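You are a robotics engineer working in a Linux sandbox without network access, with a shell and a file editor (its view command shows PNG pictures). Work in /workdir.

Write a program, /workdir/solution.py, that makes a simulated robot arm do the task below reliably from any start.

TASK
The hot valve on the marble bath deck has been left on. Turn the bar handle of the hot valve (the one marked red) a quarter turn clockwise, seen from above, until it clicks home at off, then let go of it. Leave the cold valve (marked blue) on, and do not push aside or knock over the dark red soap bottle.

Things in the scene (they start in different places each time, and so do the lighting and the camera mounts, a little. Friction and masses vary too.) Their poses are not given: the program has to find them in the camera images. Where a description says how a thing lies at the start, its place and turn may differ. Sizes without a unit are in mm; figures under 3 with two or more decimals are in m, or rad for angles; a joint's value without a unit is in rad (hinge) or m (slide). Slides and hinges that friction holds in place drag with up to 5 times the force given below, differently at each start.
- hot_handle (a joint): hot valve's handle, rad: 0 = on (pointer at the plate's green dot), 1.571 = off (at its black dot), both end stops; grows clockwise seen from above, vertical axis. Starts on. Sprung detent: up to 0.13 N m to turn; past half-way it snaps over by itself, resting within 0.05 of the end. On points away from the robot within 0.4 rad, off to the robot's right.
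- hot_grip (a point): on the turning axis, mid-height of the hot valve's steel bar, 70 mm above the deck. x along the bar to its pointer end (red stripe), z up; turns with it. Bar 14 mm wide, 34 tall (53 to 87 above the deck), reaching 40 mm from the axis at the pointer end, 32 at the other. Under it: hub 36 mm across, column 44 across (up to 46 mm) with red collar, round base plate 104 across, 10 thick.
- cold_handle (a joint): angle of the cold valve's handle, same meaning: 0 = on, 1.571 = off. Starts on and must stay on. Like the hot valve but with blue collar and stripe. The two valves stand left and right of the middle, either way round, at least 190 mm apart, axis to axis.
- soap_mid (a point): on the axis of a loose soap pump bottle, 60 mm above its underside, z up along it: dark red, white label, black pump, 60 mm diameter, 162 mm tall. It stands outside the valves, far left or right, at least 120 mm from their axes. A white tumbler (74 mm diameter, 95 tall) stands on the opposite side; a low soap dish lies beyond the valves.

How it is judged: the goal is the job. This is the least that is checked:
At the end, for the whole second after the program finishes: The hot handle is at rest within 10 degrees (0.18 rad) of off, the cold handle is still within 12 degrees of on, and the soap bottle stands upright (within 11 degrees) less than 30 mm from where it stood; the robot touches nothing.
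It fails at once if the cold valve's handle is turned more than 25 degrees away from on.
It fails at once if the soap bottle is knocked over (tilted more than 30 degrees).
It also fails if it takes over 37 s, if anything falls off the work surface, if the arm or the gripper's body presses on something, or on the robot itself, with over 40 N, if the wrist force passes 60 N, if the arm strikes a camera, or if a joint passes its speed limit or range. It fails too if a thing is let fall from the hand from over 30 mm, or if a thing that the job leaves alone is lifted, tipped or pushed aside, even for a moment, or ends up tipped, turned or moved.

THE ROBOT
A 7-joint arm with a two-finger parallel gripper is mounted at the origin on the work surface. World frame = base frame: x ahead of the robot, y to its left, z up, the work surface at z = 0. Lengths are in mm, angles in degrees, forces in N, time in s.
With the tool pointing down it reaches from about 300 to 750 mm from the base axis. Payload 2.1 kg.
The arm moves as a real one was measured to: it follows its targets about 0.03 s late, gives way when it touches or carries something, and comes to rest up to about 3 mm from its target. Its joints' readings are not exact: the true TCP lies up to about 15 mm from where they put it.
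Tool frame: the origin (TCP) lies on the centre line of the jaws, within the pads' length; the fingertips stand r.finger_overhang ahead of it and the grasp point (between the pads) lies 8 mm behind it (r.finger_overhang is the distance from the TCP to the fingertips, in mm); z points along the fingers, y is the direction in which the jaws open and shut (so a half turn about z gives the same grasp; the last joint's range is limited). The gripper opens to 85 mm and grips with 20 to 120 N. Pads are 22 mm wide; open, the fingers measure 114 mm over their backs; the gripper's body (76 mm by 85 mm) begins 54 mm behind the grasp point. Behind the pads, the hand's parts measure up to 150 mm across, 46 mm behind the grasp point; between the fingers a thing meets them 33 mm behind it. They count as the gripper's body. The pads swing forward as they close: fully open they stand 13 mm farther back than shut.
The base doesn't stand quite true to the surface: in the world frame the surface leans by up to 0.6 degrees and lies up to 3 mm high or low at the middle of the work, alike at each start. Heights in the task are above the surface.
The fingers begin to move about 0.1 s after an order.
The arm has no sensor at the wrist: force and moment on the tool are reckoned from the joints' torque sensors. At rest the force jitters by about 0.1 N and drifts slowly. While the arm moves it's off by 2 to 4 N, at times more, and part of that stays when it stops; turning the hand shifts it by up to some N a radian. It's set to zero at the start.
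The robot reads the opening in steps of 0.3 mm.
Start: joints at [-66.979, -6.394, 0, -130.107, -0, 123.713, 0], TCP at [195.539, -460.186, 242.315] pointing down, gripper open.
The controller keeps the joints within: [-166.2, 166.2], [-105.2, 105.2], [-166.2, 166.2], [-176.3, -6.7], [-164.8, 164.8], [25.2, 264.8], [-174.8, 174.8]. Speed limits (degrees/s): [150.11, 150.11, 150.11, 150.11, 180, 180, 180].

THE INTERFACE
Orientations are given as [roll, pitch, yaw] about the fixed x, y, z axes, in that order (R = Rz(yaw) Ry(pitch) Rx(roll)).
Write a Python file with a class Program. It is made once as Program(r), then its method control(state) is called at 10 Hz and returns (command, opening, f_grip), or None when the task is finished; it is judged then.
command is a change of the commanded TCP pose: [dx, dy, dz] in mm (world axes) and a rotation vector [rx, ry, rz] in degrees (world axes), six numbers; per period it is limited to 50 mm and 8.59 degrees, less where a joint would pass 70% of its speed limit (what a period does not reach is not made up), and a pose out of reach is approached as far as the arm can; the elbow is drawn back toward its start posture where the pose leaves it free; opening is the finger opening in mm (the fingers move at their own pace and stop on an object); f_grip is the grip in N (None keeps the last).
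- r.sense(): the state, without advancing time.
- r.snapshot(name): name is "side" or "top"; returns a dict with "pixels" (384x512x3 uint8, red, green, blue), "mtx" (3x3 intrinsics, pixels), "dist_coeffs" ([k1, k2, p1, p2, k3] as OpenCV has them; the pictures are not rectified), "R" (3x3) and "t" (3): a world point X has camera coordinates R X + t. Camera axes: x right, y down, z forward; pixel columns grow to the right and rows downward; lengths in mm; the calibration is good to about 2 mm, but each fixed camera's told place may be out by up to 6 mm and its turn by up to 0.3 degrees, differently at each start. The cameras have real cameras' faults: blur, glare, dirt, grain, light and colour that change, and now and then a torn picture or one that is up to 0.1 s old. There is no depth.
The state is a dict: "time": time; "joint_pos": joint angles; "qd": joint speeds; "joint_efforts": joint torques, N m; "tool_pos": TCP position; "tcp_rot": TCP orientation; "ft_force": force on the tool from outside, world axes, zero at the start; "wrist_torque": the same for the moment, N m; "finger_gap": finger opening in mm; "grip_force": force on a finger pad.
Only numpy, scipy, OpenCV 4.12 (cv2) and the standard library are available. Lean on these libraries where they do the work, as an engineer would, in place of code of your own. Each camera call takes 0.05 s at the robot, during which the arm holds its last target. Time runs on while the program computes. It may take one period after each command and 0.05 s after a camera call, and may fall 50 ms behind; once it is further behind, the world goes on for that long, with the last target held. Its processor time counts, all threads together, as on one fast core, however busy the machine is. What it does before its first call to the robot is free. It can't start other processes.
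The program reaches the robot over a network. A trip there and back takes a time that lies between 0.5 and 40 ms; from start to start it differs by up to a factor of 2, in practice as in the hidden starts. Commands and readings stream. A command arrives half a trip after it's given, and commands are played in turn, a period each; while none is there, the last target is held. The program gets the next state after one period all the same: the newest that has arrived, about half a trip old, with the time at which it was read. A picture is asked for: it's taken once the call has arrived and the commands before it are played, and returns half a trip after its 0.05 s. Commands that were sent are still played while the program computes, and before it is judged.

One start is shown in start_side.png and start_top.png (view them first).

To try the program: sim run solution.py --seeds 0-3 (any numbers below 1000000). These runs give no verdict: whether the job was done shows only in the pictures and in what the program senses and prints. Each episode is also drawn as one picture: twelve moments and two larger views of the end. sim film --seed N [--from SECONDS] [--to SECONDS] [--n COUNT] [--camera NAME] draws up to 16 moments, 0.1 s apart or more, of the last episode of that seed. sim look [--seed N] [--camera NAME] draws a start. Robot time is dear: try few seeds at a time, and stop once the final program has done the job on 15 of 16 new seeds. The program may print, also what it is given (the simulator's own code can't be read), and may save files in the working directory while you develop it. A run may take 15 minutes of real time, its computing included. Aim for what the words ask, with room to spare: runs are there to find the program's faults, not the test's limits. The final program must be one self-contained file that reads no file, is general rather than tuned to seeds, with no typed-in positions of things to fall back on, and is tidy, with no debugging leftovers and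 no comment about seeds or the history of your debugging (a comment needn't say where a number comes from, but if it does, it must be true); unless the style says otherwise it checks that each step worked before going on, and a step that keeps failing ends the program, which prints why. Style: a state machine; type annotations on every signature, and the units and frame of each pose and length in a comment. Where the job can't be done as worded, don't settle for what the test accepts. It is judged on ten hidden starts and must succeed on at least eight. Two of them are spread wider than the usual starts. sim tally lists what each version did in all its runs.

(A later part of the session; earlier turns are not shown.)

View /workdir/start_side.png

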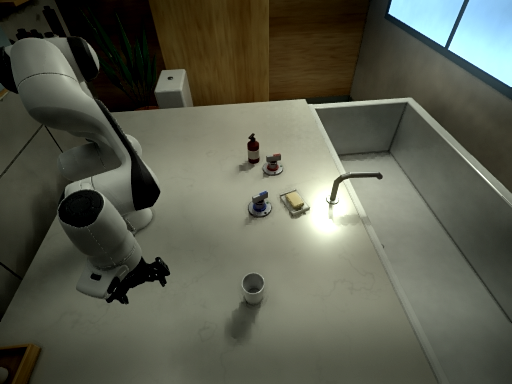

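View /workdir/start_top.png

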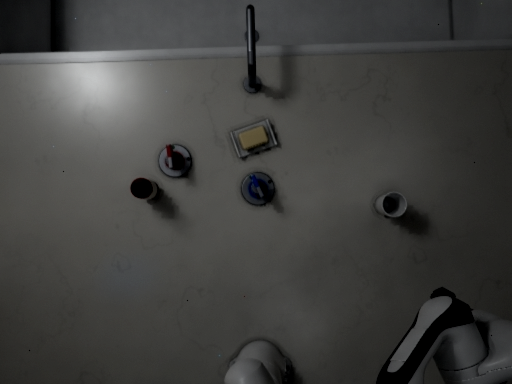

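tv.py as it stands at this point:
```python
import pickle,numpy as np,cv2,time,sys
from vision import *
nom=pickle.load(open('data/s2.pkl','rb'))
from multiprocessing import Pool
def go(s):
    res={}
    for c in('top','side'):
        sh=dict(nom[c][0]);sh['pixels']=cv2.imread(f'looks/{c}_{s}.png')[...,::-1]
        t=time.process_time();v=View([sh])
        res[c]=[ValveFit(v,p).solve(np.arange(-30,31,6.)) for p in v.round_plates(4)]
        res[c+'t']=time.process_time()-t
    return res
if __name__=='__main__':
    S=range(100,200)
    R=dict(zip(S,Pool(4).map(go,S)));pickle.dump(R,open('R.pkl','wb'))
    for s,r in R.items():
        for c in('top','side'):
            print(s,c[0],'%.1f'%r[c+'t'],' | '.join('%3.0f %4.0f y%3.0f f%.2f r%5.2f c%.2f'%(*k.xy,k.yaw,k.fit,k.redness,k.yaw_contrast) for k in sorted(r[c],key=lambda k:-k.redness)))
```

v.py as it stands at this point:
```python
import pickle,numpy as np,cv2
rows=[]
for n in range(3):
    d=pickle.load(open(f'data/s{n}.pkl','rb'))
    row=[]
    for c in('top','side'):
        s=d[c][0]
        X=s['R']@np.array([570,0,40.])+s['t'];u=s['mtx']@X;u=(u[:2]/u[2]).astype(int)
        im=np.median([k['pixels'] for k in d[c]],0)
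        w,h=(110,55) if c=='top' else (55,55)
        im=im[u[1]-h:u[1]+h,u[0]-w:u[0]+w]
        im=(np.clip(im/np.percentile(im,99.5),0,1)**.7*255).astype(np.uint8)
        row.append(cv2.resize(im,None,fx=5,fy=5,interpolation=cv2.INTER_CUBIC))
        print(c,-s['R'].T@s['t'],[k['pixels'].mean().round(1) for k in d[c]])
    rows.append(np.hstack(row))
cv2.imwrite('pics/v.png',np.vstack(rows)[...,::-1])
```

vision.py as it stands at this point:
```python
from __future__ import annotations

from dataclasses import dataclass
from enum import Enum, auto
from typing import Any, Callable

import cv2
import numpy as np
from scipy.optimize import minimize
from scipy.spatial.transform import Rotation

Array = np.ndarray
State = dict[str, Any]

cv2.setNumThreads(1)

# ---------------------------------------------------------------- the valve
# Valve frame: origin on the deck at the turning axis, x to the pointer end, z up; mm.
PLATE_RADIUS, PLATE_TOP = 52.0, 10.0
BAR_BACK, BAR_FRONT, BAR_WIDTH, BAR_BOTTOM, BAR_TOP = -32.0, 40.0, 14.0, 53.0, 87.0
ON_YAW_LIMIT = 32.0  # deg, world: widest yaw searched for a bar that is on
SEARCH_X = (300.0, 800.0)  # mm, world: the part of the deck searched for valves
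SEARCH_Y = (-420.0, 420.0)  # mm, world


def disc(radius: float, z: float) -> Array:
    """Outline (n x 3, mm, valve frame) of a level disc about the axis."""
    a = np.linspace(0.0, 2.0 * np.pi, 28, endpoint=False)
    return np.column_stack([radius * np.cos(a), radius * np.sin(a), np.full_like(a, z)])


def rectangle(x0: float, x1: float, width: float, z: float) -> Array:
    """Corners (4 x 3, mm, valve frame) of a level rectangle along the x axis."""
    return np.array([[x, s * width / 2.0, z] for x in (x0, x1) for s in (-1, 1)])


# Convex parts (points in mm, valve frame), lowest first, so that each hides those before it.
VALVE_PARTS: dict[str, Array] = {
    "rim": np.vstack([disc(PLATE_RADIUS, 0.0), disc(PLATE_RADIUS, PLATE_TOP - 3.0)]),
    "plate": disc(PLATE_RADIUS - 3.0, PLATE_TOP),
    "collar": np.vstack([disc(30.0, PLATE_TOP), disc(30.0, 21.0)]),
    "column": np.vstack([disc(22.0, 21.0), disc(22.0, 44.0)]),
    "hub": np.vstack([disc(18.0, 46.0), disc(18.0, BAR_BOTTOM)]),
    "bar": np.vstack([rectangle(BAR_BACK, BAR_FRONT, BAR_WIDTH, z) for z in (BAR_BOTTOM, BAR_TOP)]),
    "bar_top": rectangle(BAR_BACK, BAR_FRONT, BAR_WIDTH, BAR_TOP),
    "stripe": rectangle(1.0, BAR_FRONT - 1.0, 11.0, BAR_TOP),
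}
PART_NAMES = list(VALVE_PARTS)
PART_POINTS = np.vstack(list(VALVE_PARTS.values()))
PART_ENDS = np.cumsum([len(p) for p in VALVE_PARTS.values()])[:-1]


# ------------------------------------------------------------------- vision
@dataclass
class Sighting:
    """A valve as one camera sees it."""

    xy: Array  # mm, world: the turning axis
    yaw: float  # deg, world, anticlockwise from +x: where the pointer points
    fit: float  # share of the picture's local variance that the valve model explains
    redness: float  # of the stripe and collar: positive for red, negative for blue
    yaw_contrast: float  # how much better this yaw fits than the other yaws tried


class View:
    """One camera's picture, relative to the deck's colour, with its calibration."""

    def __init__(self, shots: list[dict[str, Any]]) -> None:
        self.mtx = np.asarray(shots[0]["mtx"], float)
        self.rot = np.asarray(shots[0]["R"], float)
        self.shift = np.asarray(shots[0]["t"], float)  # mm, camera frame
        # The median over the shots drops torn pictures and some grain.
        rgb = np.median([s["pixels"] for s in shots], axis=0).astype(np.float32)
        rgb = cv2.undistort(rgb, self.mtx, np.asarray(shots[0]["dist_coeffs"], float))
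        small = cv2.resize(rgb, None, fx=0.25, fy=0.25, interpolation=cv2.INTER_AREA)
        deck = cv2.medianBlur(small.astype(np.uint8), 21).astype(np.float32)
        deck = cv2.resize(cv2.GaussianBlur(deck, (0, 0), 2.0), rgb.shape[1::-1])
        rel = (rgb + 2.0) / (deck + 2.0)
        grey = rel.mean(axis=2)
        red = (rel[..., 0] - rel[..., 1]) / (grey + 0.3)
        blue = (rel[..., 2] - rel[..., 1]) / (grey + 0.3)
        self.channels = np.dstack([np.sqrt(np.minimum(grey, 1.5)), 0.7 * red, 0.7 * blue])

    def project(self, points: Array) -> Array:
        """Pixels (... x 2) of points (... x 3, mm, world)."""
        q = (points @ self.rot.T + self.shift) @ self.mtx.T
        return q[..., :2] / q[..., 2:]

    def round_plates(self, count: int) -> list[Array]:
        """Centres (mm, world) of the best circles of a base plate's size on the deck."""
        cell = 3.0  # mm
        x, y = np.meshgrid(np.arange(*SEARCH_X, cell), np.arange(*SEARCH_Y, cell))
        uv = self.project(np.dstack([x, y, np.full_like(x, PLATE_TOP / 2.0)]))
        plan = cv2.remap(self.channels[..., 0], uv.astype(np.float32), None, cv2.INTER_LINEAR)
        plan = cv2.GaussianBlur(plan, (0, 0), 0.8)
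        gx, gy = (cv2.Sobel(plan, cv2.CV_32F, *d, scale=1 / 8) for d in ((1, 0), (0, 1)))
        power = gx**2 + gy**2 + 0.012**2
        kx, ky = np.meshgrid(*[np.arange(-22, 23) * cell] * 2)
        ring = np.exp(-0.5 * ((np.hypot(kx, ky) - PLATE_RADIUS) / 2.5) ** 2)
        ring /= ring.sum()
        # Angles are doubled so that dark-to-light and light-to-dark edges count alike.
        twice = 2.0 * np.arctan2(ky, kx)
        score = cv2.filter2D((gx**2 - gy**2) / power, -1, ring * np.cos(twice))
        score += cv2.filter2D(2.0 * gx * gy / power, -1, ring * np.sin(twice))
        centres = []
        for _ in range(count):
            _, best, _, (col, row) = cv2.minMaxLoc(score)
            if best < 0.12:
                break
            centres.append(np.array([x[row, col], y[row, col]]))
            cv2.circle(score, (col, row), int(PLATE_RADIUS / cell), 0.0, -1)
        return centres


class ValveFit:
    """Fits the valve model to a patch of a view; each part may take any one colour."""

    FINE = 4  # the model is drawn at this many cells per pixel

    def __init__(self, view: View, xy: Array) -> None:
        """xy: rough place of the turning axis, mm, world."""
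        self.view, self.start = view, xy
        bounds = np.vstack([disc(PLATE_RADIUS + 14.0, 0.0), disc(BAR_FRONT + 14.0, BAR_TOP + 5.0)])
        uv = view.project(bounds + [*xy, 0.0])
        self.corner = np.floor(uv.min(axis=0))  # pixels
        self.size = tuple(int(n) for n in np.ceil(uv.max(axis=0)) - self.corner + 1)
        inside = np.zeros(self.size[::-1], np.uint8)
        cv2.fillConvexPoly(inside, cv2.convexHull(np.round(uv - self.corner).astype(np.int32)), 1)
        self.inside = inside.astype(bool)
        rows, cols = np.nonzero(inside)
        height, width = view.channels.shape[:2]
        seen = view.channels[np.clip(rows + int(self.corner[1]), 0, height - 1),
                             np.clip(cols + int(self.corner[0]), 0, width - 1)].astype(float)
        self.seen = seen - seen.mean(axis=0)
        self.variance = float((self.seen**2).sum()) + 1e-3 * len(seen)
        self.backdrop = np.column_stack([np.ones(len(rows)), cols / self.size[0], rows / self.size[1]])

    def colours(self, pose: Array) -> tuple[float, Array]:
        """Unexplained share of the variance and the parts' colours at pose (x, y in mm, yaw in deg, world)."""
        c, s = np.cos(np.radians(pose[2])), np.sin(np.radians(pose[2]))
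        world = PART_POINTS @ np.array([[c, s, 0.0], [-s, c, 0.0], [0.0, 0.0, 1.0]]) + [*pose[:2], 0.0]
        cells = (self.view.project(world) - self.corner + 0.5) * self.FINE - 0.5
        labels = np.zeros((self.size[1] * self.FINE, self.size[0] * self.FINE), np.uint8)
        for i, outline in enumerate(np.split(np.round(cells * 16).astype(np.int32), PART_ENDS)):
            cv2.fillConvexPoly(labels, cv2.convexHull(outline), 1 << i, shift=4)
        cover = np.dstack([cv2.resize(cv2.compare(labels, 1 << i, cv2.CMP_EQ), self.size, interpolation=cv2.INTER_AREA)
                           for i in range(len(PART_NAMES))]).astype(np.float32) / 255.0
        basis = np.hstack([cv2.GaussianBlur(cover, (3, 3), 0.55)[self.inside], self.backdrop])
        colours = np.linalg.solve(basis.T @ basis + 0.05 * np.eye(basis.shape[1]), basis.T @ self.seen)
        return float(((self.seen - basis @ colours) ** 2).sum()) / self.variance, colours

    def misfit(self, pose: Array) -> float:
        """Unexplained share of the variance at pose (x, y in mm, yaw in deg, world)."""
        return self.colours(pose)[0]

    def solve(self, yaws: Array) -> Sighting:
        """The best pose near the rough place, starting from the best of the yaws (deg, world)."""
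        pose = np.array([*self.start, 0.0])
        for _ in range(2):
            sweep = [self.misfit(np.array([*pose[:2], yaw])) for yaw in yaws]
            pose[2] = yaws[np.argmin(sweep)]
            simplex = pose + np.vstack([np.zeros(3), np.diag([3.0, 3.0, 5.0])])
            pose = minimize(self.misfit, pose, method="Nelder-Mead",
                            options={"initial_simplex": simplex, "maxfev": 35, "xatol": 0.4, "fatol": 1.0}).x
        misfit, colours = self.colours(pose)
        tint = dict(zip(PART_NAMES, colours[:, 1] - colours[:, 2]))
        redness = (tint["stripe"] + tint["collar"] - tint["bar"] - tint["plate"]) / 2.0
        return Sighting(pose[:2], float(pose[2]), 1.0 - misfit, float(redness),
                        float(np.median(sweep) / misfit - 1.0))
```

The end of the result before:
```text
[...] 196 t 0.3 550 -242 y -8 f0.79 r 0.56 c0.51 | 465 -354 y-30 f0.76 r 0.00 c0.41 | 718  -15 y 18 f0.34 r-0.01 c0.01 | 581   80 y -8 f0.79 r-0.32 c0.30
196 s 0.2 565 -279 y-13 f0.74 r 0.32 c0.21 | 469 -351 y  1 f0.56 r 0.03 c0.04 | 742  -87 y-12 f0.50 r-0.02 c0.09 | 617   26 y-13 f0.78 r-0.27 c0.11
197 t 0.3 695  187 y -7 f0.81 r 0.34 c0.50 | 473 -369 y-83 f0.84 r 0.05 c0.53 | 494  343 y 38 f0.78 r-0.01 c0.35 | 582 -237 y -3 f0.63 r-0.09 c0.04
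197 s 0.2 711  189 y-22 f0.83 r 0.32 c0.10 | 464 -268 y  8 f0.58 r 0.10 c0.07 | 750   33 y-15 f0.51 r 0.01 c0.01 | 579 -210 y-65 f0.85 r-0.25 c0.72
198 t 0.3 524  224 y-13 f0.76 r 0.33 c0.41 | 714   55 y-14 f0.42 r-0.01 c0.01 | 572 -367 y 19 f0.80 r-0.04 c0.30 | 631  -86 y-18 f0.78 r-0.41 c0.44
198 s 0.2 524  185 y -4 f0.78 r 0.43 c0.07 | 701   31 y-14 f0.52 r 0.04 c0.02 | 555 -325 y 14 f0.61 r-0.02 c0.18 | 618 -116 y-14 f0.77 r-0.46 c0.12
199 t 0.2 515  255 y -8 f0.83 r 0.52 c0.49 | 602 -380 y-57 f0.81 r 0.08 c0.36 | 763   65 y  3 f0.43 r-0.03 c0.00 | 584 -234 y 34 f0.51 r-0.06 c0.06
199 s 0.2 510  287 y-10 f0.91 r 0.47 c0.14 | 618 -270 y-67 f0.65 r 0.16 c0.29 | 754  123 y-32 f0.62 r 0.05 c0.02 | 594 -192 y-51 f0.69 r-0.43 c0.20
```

```bash
cd /workdir; cat > show.py <<'E'
import pickle,numpy as np,cv2,sys
from vision import *
import vision
nom=pickle.load(open('data/s2.pkl','rb'));R=pickle.load(open('R.pkl','rb'))
def tile(v,pix,k,txt,Z=6):
    u=v.project(np.array([*k.xy,35.])).astype(int);o=u-20
    im=cv2.getRectSubPix(pix,(41,41),(float(u[0]),float(u[1]))).astype(float)
    im=(np.clip(im/(np.percentile(im,98)+1),0,1)**.7*255).astype(np.uint8)
    im=cv2.resize(im,None,fx=Z,fy=Z,interpolation=cv2.INTER_CUBIC)
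    c,s=np.cos(np.radians(k.yaw)),np.sin(np.radians(k.yaw))
    for n in('rim','bar_top'):
        w=VALVE_PARTS[n]@np.array([[c,s,0],[-s,c,0],[0,0,1]])+[*k.xy,0]
        q=((v.project(w)-o+.5)*Z-.5).astype(np.int32)
        cv2.polylines(im,[cv2.convexHull(q)],True,(0,255,0),1)
    cv2.putText(im,txt,(2,14),0,.5,(255,0,255),1);return im
if __name__=='__main__':
  T=[]
  for s in map(int,sys.argv[1:]):
    for c in('top','side'):
        sh=dict(nom[c][0]);sh['pixels']=cv2.imread(f'looks/{c}_{s}.png')[...,::-1].copy()
        if not R[s][c]: T.append(np.zeros((246,246,3),np.uint8));continue
        k=max(R[s][c],key=lambda k:k.redness)
        T.append(tile(View([sh]),sh['pixels'],k,'%d y%.0f f%.2f r%.2f'%(s,k.yaw,k.fit,k.redness)))
  while len(T)%8:T.append(T[0]*0)
  cv2.imwrite('pics/v.png',np.vstack([np.hstack(T[i:i+8]) for i in range(0,len(T),8)])[...,::-1])
E
python3 show.py 104 126 136 138 152 158 184 197 167 179 187 198 130 129 190 195 151 165 111 133
```

View /workdir/pics/v.png

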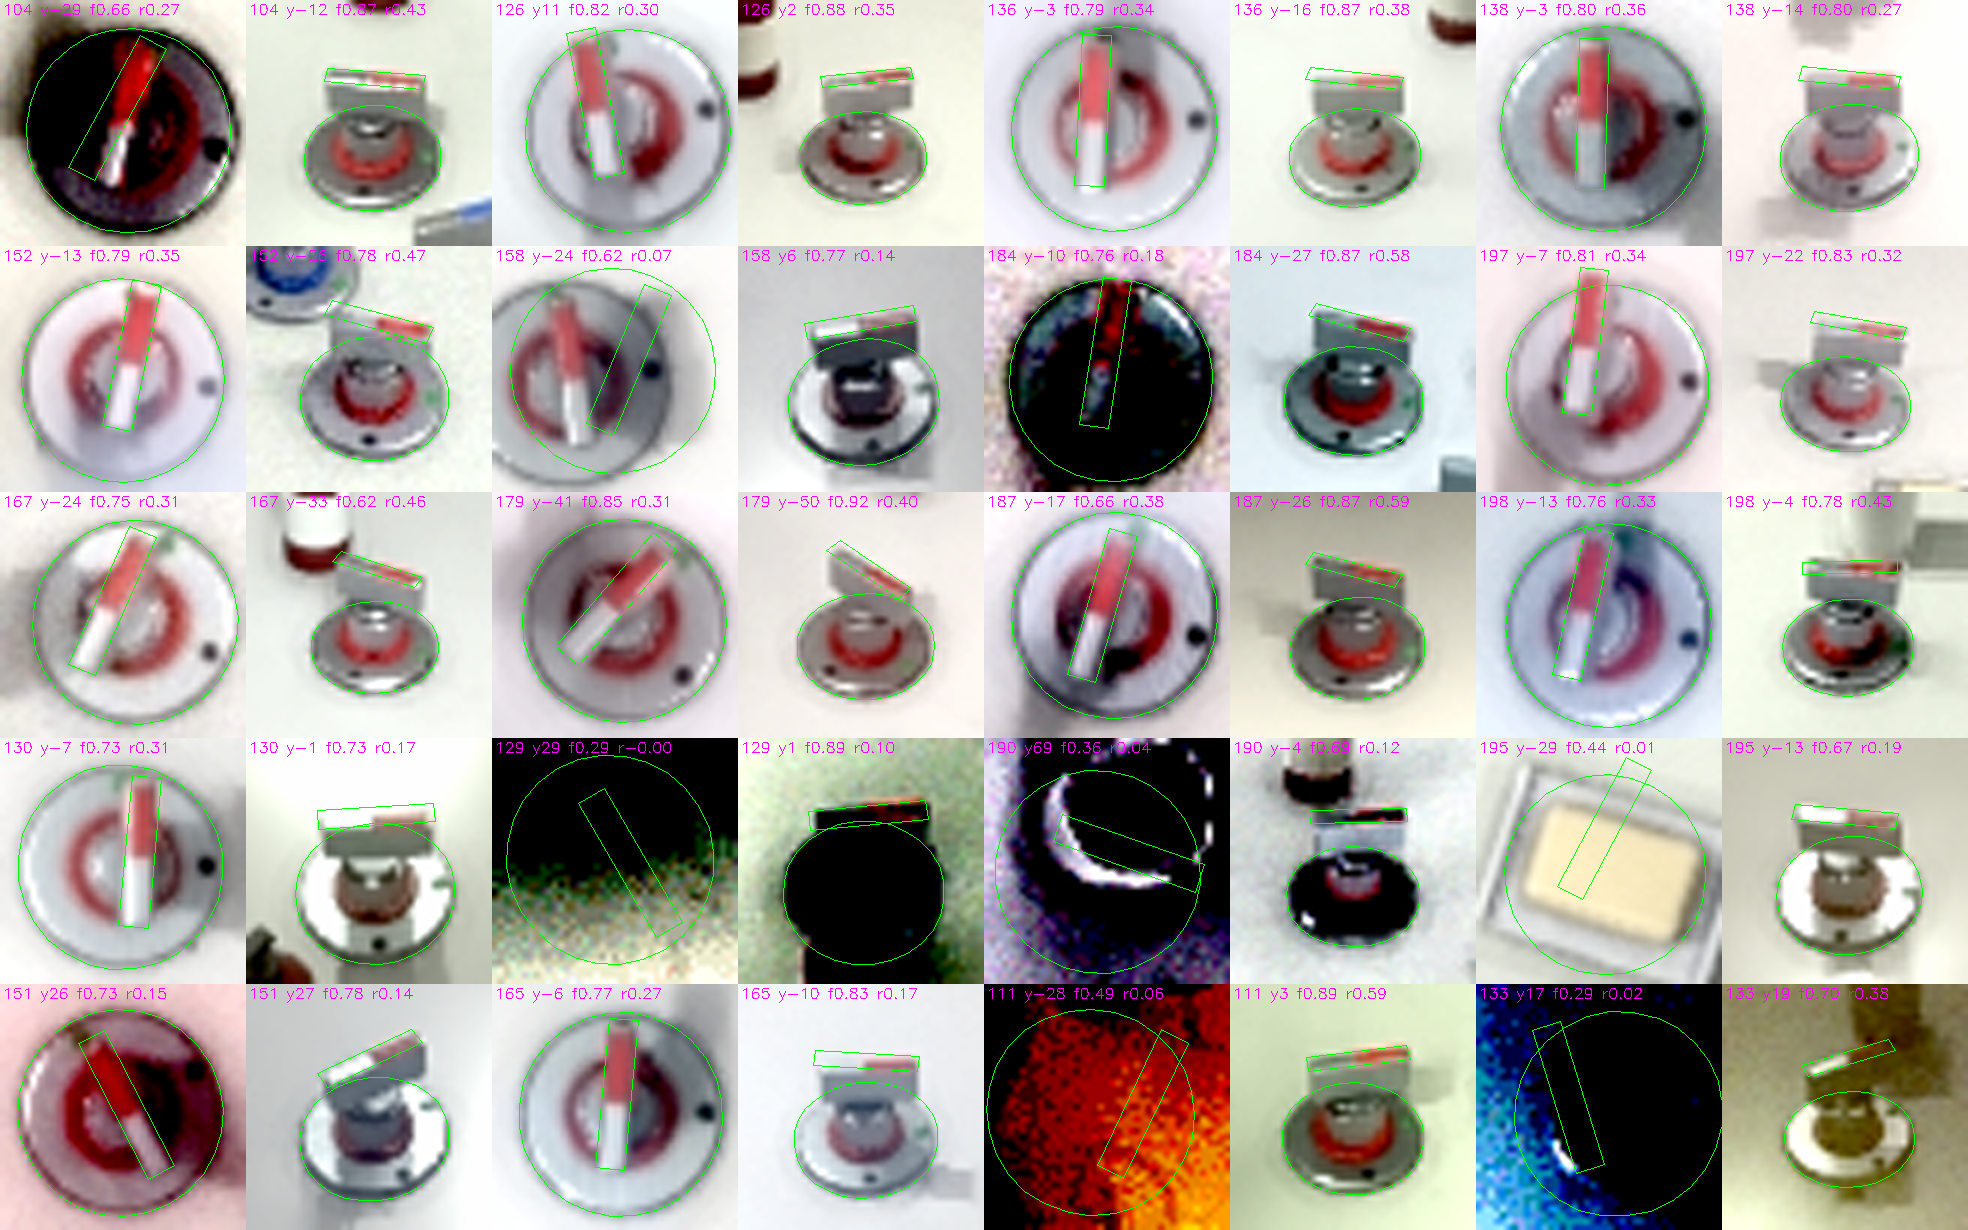

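```bash
cd /workdir; python3 - <<'E'
s=open('vision.py').read()
s=s.replace("from scipy.optimize import minimize","from scipy.optimize import least_squares")
i=s.index("    def colours(self")
s=s[:i]+'''    def colours(self, pose: Array) -> tuple[Array, Array]:
        """The residual picture and the parts' colours at a pose.

        pose: x, y (mm, world), yaw (deg, world), and how much higher the bar looks than its nominal height (mm).
        """
        c, s = np.cos(np.radians(pose[2])), np.sin(np.radians(pose[2]))
        world = PART_POINTS @ np.array([[c, s, 0.0], [-s, c, 0.0], [0.0, 0.0, 1.0]]) + [*pose[:2], 0.0]
        world[:, 2] *= 1.0 + pose[3] / BAR_TOP
        cells = (self.view.project(world) - self.corner + 0.5) * self.FINE - 0.5
        labels = np.zeros((self.size[1] * self.FINE, self.size[0] * self.FINE), np.uint8)
        for i, outline in enumerate(np.split(np.round(cells * 16).astype(np.int32), PART_ENDS)):
            cv2.fillConvexPoly(labels, cv2.convexHull(outline), i + 1, shift=4)
        cover = np.dstack([cv2.resize(cv2.compare(labels, i + 1, cv2.CMP_EQ), self.size, interpolation=cv2.INTER_AREA)
                           for i in range(len(PART_NAMES))]).astype(np.float32) / 255.0
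        basis = np.hstack([cv2.GaussianBlur(cover, (3, 3), P['blur'])[self.inside], self.backdrop])
        colours = np.linalg.solve(basis.T @ basis + 0.05 * np.eye(basis.shape[1]), basis.T @ self.seen)
        return ((self.seen - basis @ colours) / np.sqrt(self.variance)).ravel(), colours

    def residual(self, pose: Array) -> Array:
        """What the model leaves unexplained at a pose (as in colours), with a pull to the nominal height."""
        return np.append(self.colours(pose)[0], P['pull'] * pose[3])

    def slopes(self, pose: Array) -> Array:
        """Jacobian of the residual, by steps of about half a pixel."""
        steps = np.diag([1.0, 1.0, 2.5, 1.5])  # mm, mm, deg, mm
        return np.column_stack([(self.residual(pose + d) - self.residual(pose - d)) / (2.0 * d.sum()) for d in steps])

    def solve(self, yaws: Array) -> Sighting:
        """The best pose near the rough place, starting from the best of the yaws (deg, world)."""
        pose = np.array([*self.start, 0.0, 0.0])
        for _ in range(2):
            sweep = [np.sum(self.residual(np.array([*pose[:2], yaw, pose[3]])) ** 2) for yaw in yaws]
            pose[2] = yaws[np.argmin(sweep)]
            pose = least_squares(self.residual, pose, self.slopes, method="lm", x_scale=[1, 1, 2, 1], max_nfev=6, xtol=2e-4).x
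        residual, colours = self.colours(pose)
        misfit = float(residual @ residual)
        tint = dict(zip(PART_NAMES, colours[:, 1] - colours[:, 2]))
        redness = (tint["stripe"] + tint["collar"] - tint["bar"] - tint["plate"]) / 2.0
        k= Sighting(pose[:2], float(pose[2]), 1.0 - misfit, float(redness),
                        float(np.median(sweep) / misfit - 1.0))
        k.dz=pose[3]
        return k
'''
s=s.replace("cv2.setNumThreads(1)","cv2.setNumThreads(1)\nimport os\nP=dict(blur=.55,pull=.01,dot=1,chroma=.7,sw=11,cr=30,ch=21,fine=4);P.update(eval('dict(%s)'%os.environ.get('P','')))")
s=s.replace('''    "collar": np.vstack([disc(30.0, PLATE_TOP), disc(30.0, 21.0)]),
    "column": np.vstack([disc(22.0, 21.0)''','''    "dot": disc(5.0*P['dot'], PLATE_TOP) + [0.0, -42.0*P['dot'], 0.0],
    "collar": np.vstack([disc(P['cr'], PLATE_TOP), disc(P['cr'], P['ch'])]),
    "column": np.vstack([disc(22.0, P['ch'])''').replace("11.0, BAR_TOP","P['sw'], BAR_TOP").replace("0.7 * red, 0.7 * blue","P['chroma'] * red, P['chroma'] * blue").replace("FINE = 4","FINE = P['fine']")
open('vision.py','w').write(s)
E
cat > tv.py <<'E'
import pickle,numpy as np,cv2,time,sys
from vision import *
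nom=pickle.load(open('data/s2.pkl','rb'))
from multiprocessing import Pool
def go(s):
    res={}
    for c in('top','side'):
        sh=dict(nom[c][0]);sh['pixels']=cv2.imread(f'looks/{c}_{s}.png')[...,::-1]
        t=time.process_time();v=View([sh])
        res[c]=[ValveFit(v,p).solve(np.arange(-64,65,8.)) for p in v.round_plates(5)]
        res[c+'t']=time.process_time()-t
    return res
if __name__=='__main__':
    S=range(100,200)
    R=dict(zip(S,Pool(4).map(go,S)));pickle.dump(R,open('R.pkl','wb'))
    D=[];Z=[]
    for s,r in R.items():
        if not r['top']:continue
        for sg in(1,-1):
            a,b=[max(r[c],key=lambda k:sg*k.redness*(k.fit>.55)) for c in('top','side')]
            if np.hypot(*(a.xy-b.xy))<70 and a.yaw_contrast>.3: D.append((b.yaw-a.yaw,s*sg));Z.append((a.dz,b.dz,a.fit,b.fit,r['topt']+r['sidet']))
    D=np.array(D);print(os.environ.get('P'),len(D),'mean %.1f sd %.1f'%(D[:,0].mean(),D[:,0].std()),np.mean(Z,0).round(3),D[np.argsort(-abs(D[:,0]))[:5]].round().tolist())
E
export OMP_NUM_THREADS=1 OPENBLAS_NUM_THREADS=1; for p in "" dot=0.01 pull=.003 pull=1 chroma=1.2 sw=9 cr=28 ch=18 blur=.4 fine=6; do P=$p python3 tv.py; done
```

```text
 140 mean -1.1 sd 5.2 [-0.643 -1.44   0.791  0.836  0.874] [[22.0, -135.0], [19.0, -173.0], [-17.0, -101.0], [16.0, -100.0], [-13.0, -128.0]]
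dot=0.01 136 mean -1.3 sd 5.5 [-0.438 -1.188  0.776  0.83   0.949] [[-32.0, -197.0], [13.0, 135.0], [-12.0, -152.0], [-11.0, 167.0], [-10.0, 141.0]]
pull=.003 137 mean -0.7 sd 5.0 [-0.819 -1.949  0.794  0.837  1.002] [[19.0, -173.0], [-18.0, -101.0], [17.0, -135.0], [16.0, 167.0], [-13.0, 139.0]]
pull=1 141 mean -2.6 sd 5.4 [-0.    -0.     0.788  0.832  0.998] [[-29.0, -197.0], [-19.0, 197.0], [-16.0, 136.0], [-16.0, -128.0], [15.0, -100.0]]
chroma=1.2 143 mean -1.2 sd 5.1 [-0.834 -1.614  0.798  0.834  0.986] [[-28.0, -197.0], [20.0, -173.0], [-19.0, -101.0], [-13.0, -128.0], [12.0, -151.0]]
sw=9 139 mean -1.1 sd 5.0 [-0.309 -1.334  0.786  0.837  0.985] [[19.0, -135.0], [19.0, -173.0], [-16.0, -101.0], [14.0, -100.0], [-12.0, -128.0]]
cr=28 140 mean -1.3 sd 5.1 [ 0.164 -0.871  0.789  0.841  0.977] [[-31.0, -197.0], [20.0, -173.0], [-17.0, -101.0], [-13.0, -128.0], [-13.0, 139.0]]
ch=18 140 mean -1.0 sd 5.3 [-0.552 -1.556  0.791  0.835  0.991] [[21.0, -135.0], [-19.0, -128.0], [18.0, -173.0], [-17.0, -101.0], [16.0, -100.0]]
blur=.4 134 mean -1.0 sd 4.7 [-0.349 -1.637  0.775  0.832  1.003] [[17.0, -135.0], [16.0, -100.0], [15.0, -173.0], [-11.0, -152.0], [-11.0, 139.0]]
fine=6 142 mean -1.2 sd 5.4 [-0.393 -1.293  0.788  0.838  1.688] [[-31.0, -197.0], [19.0, -135.0], [-17.0, -101.0], [15.0, -173.0], [14.0, 167.0]]
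```

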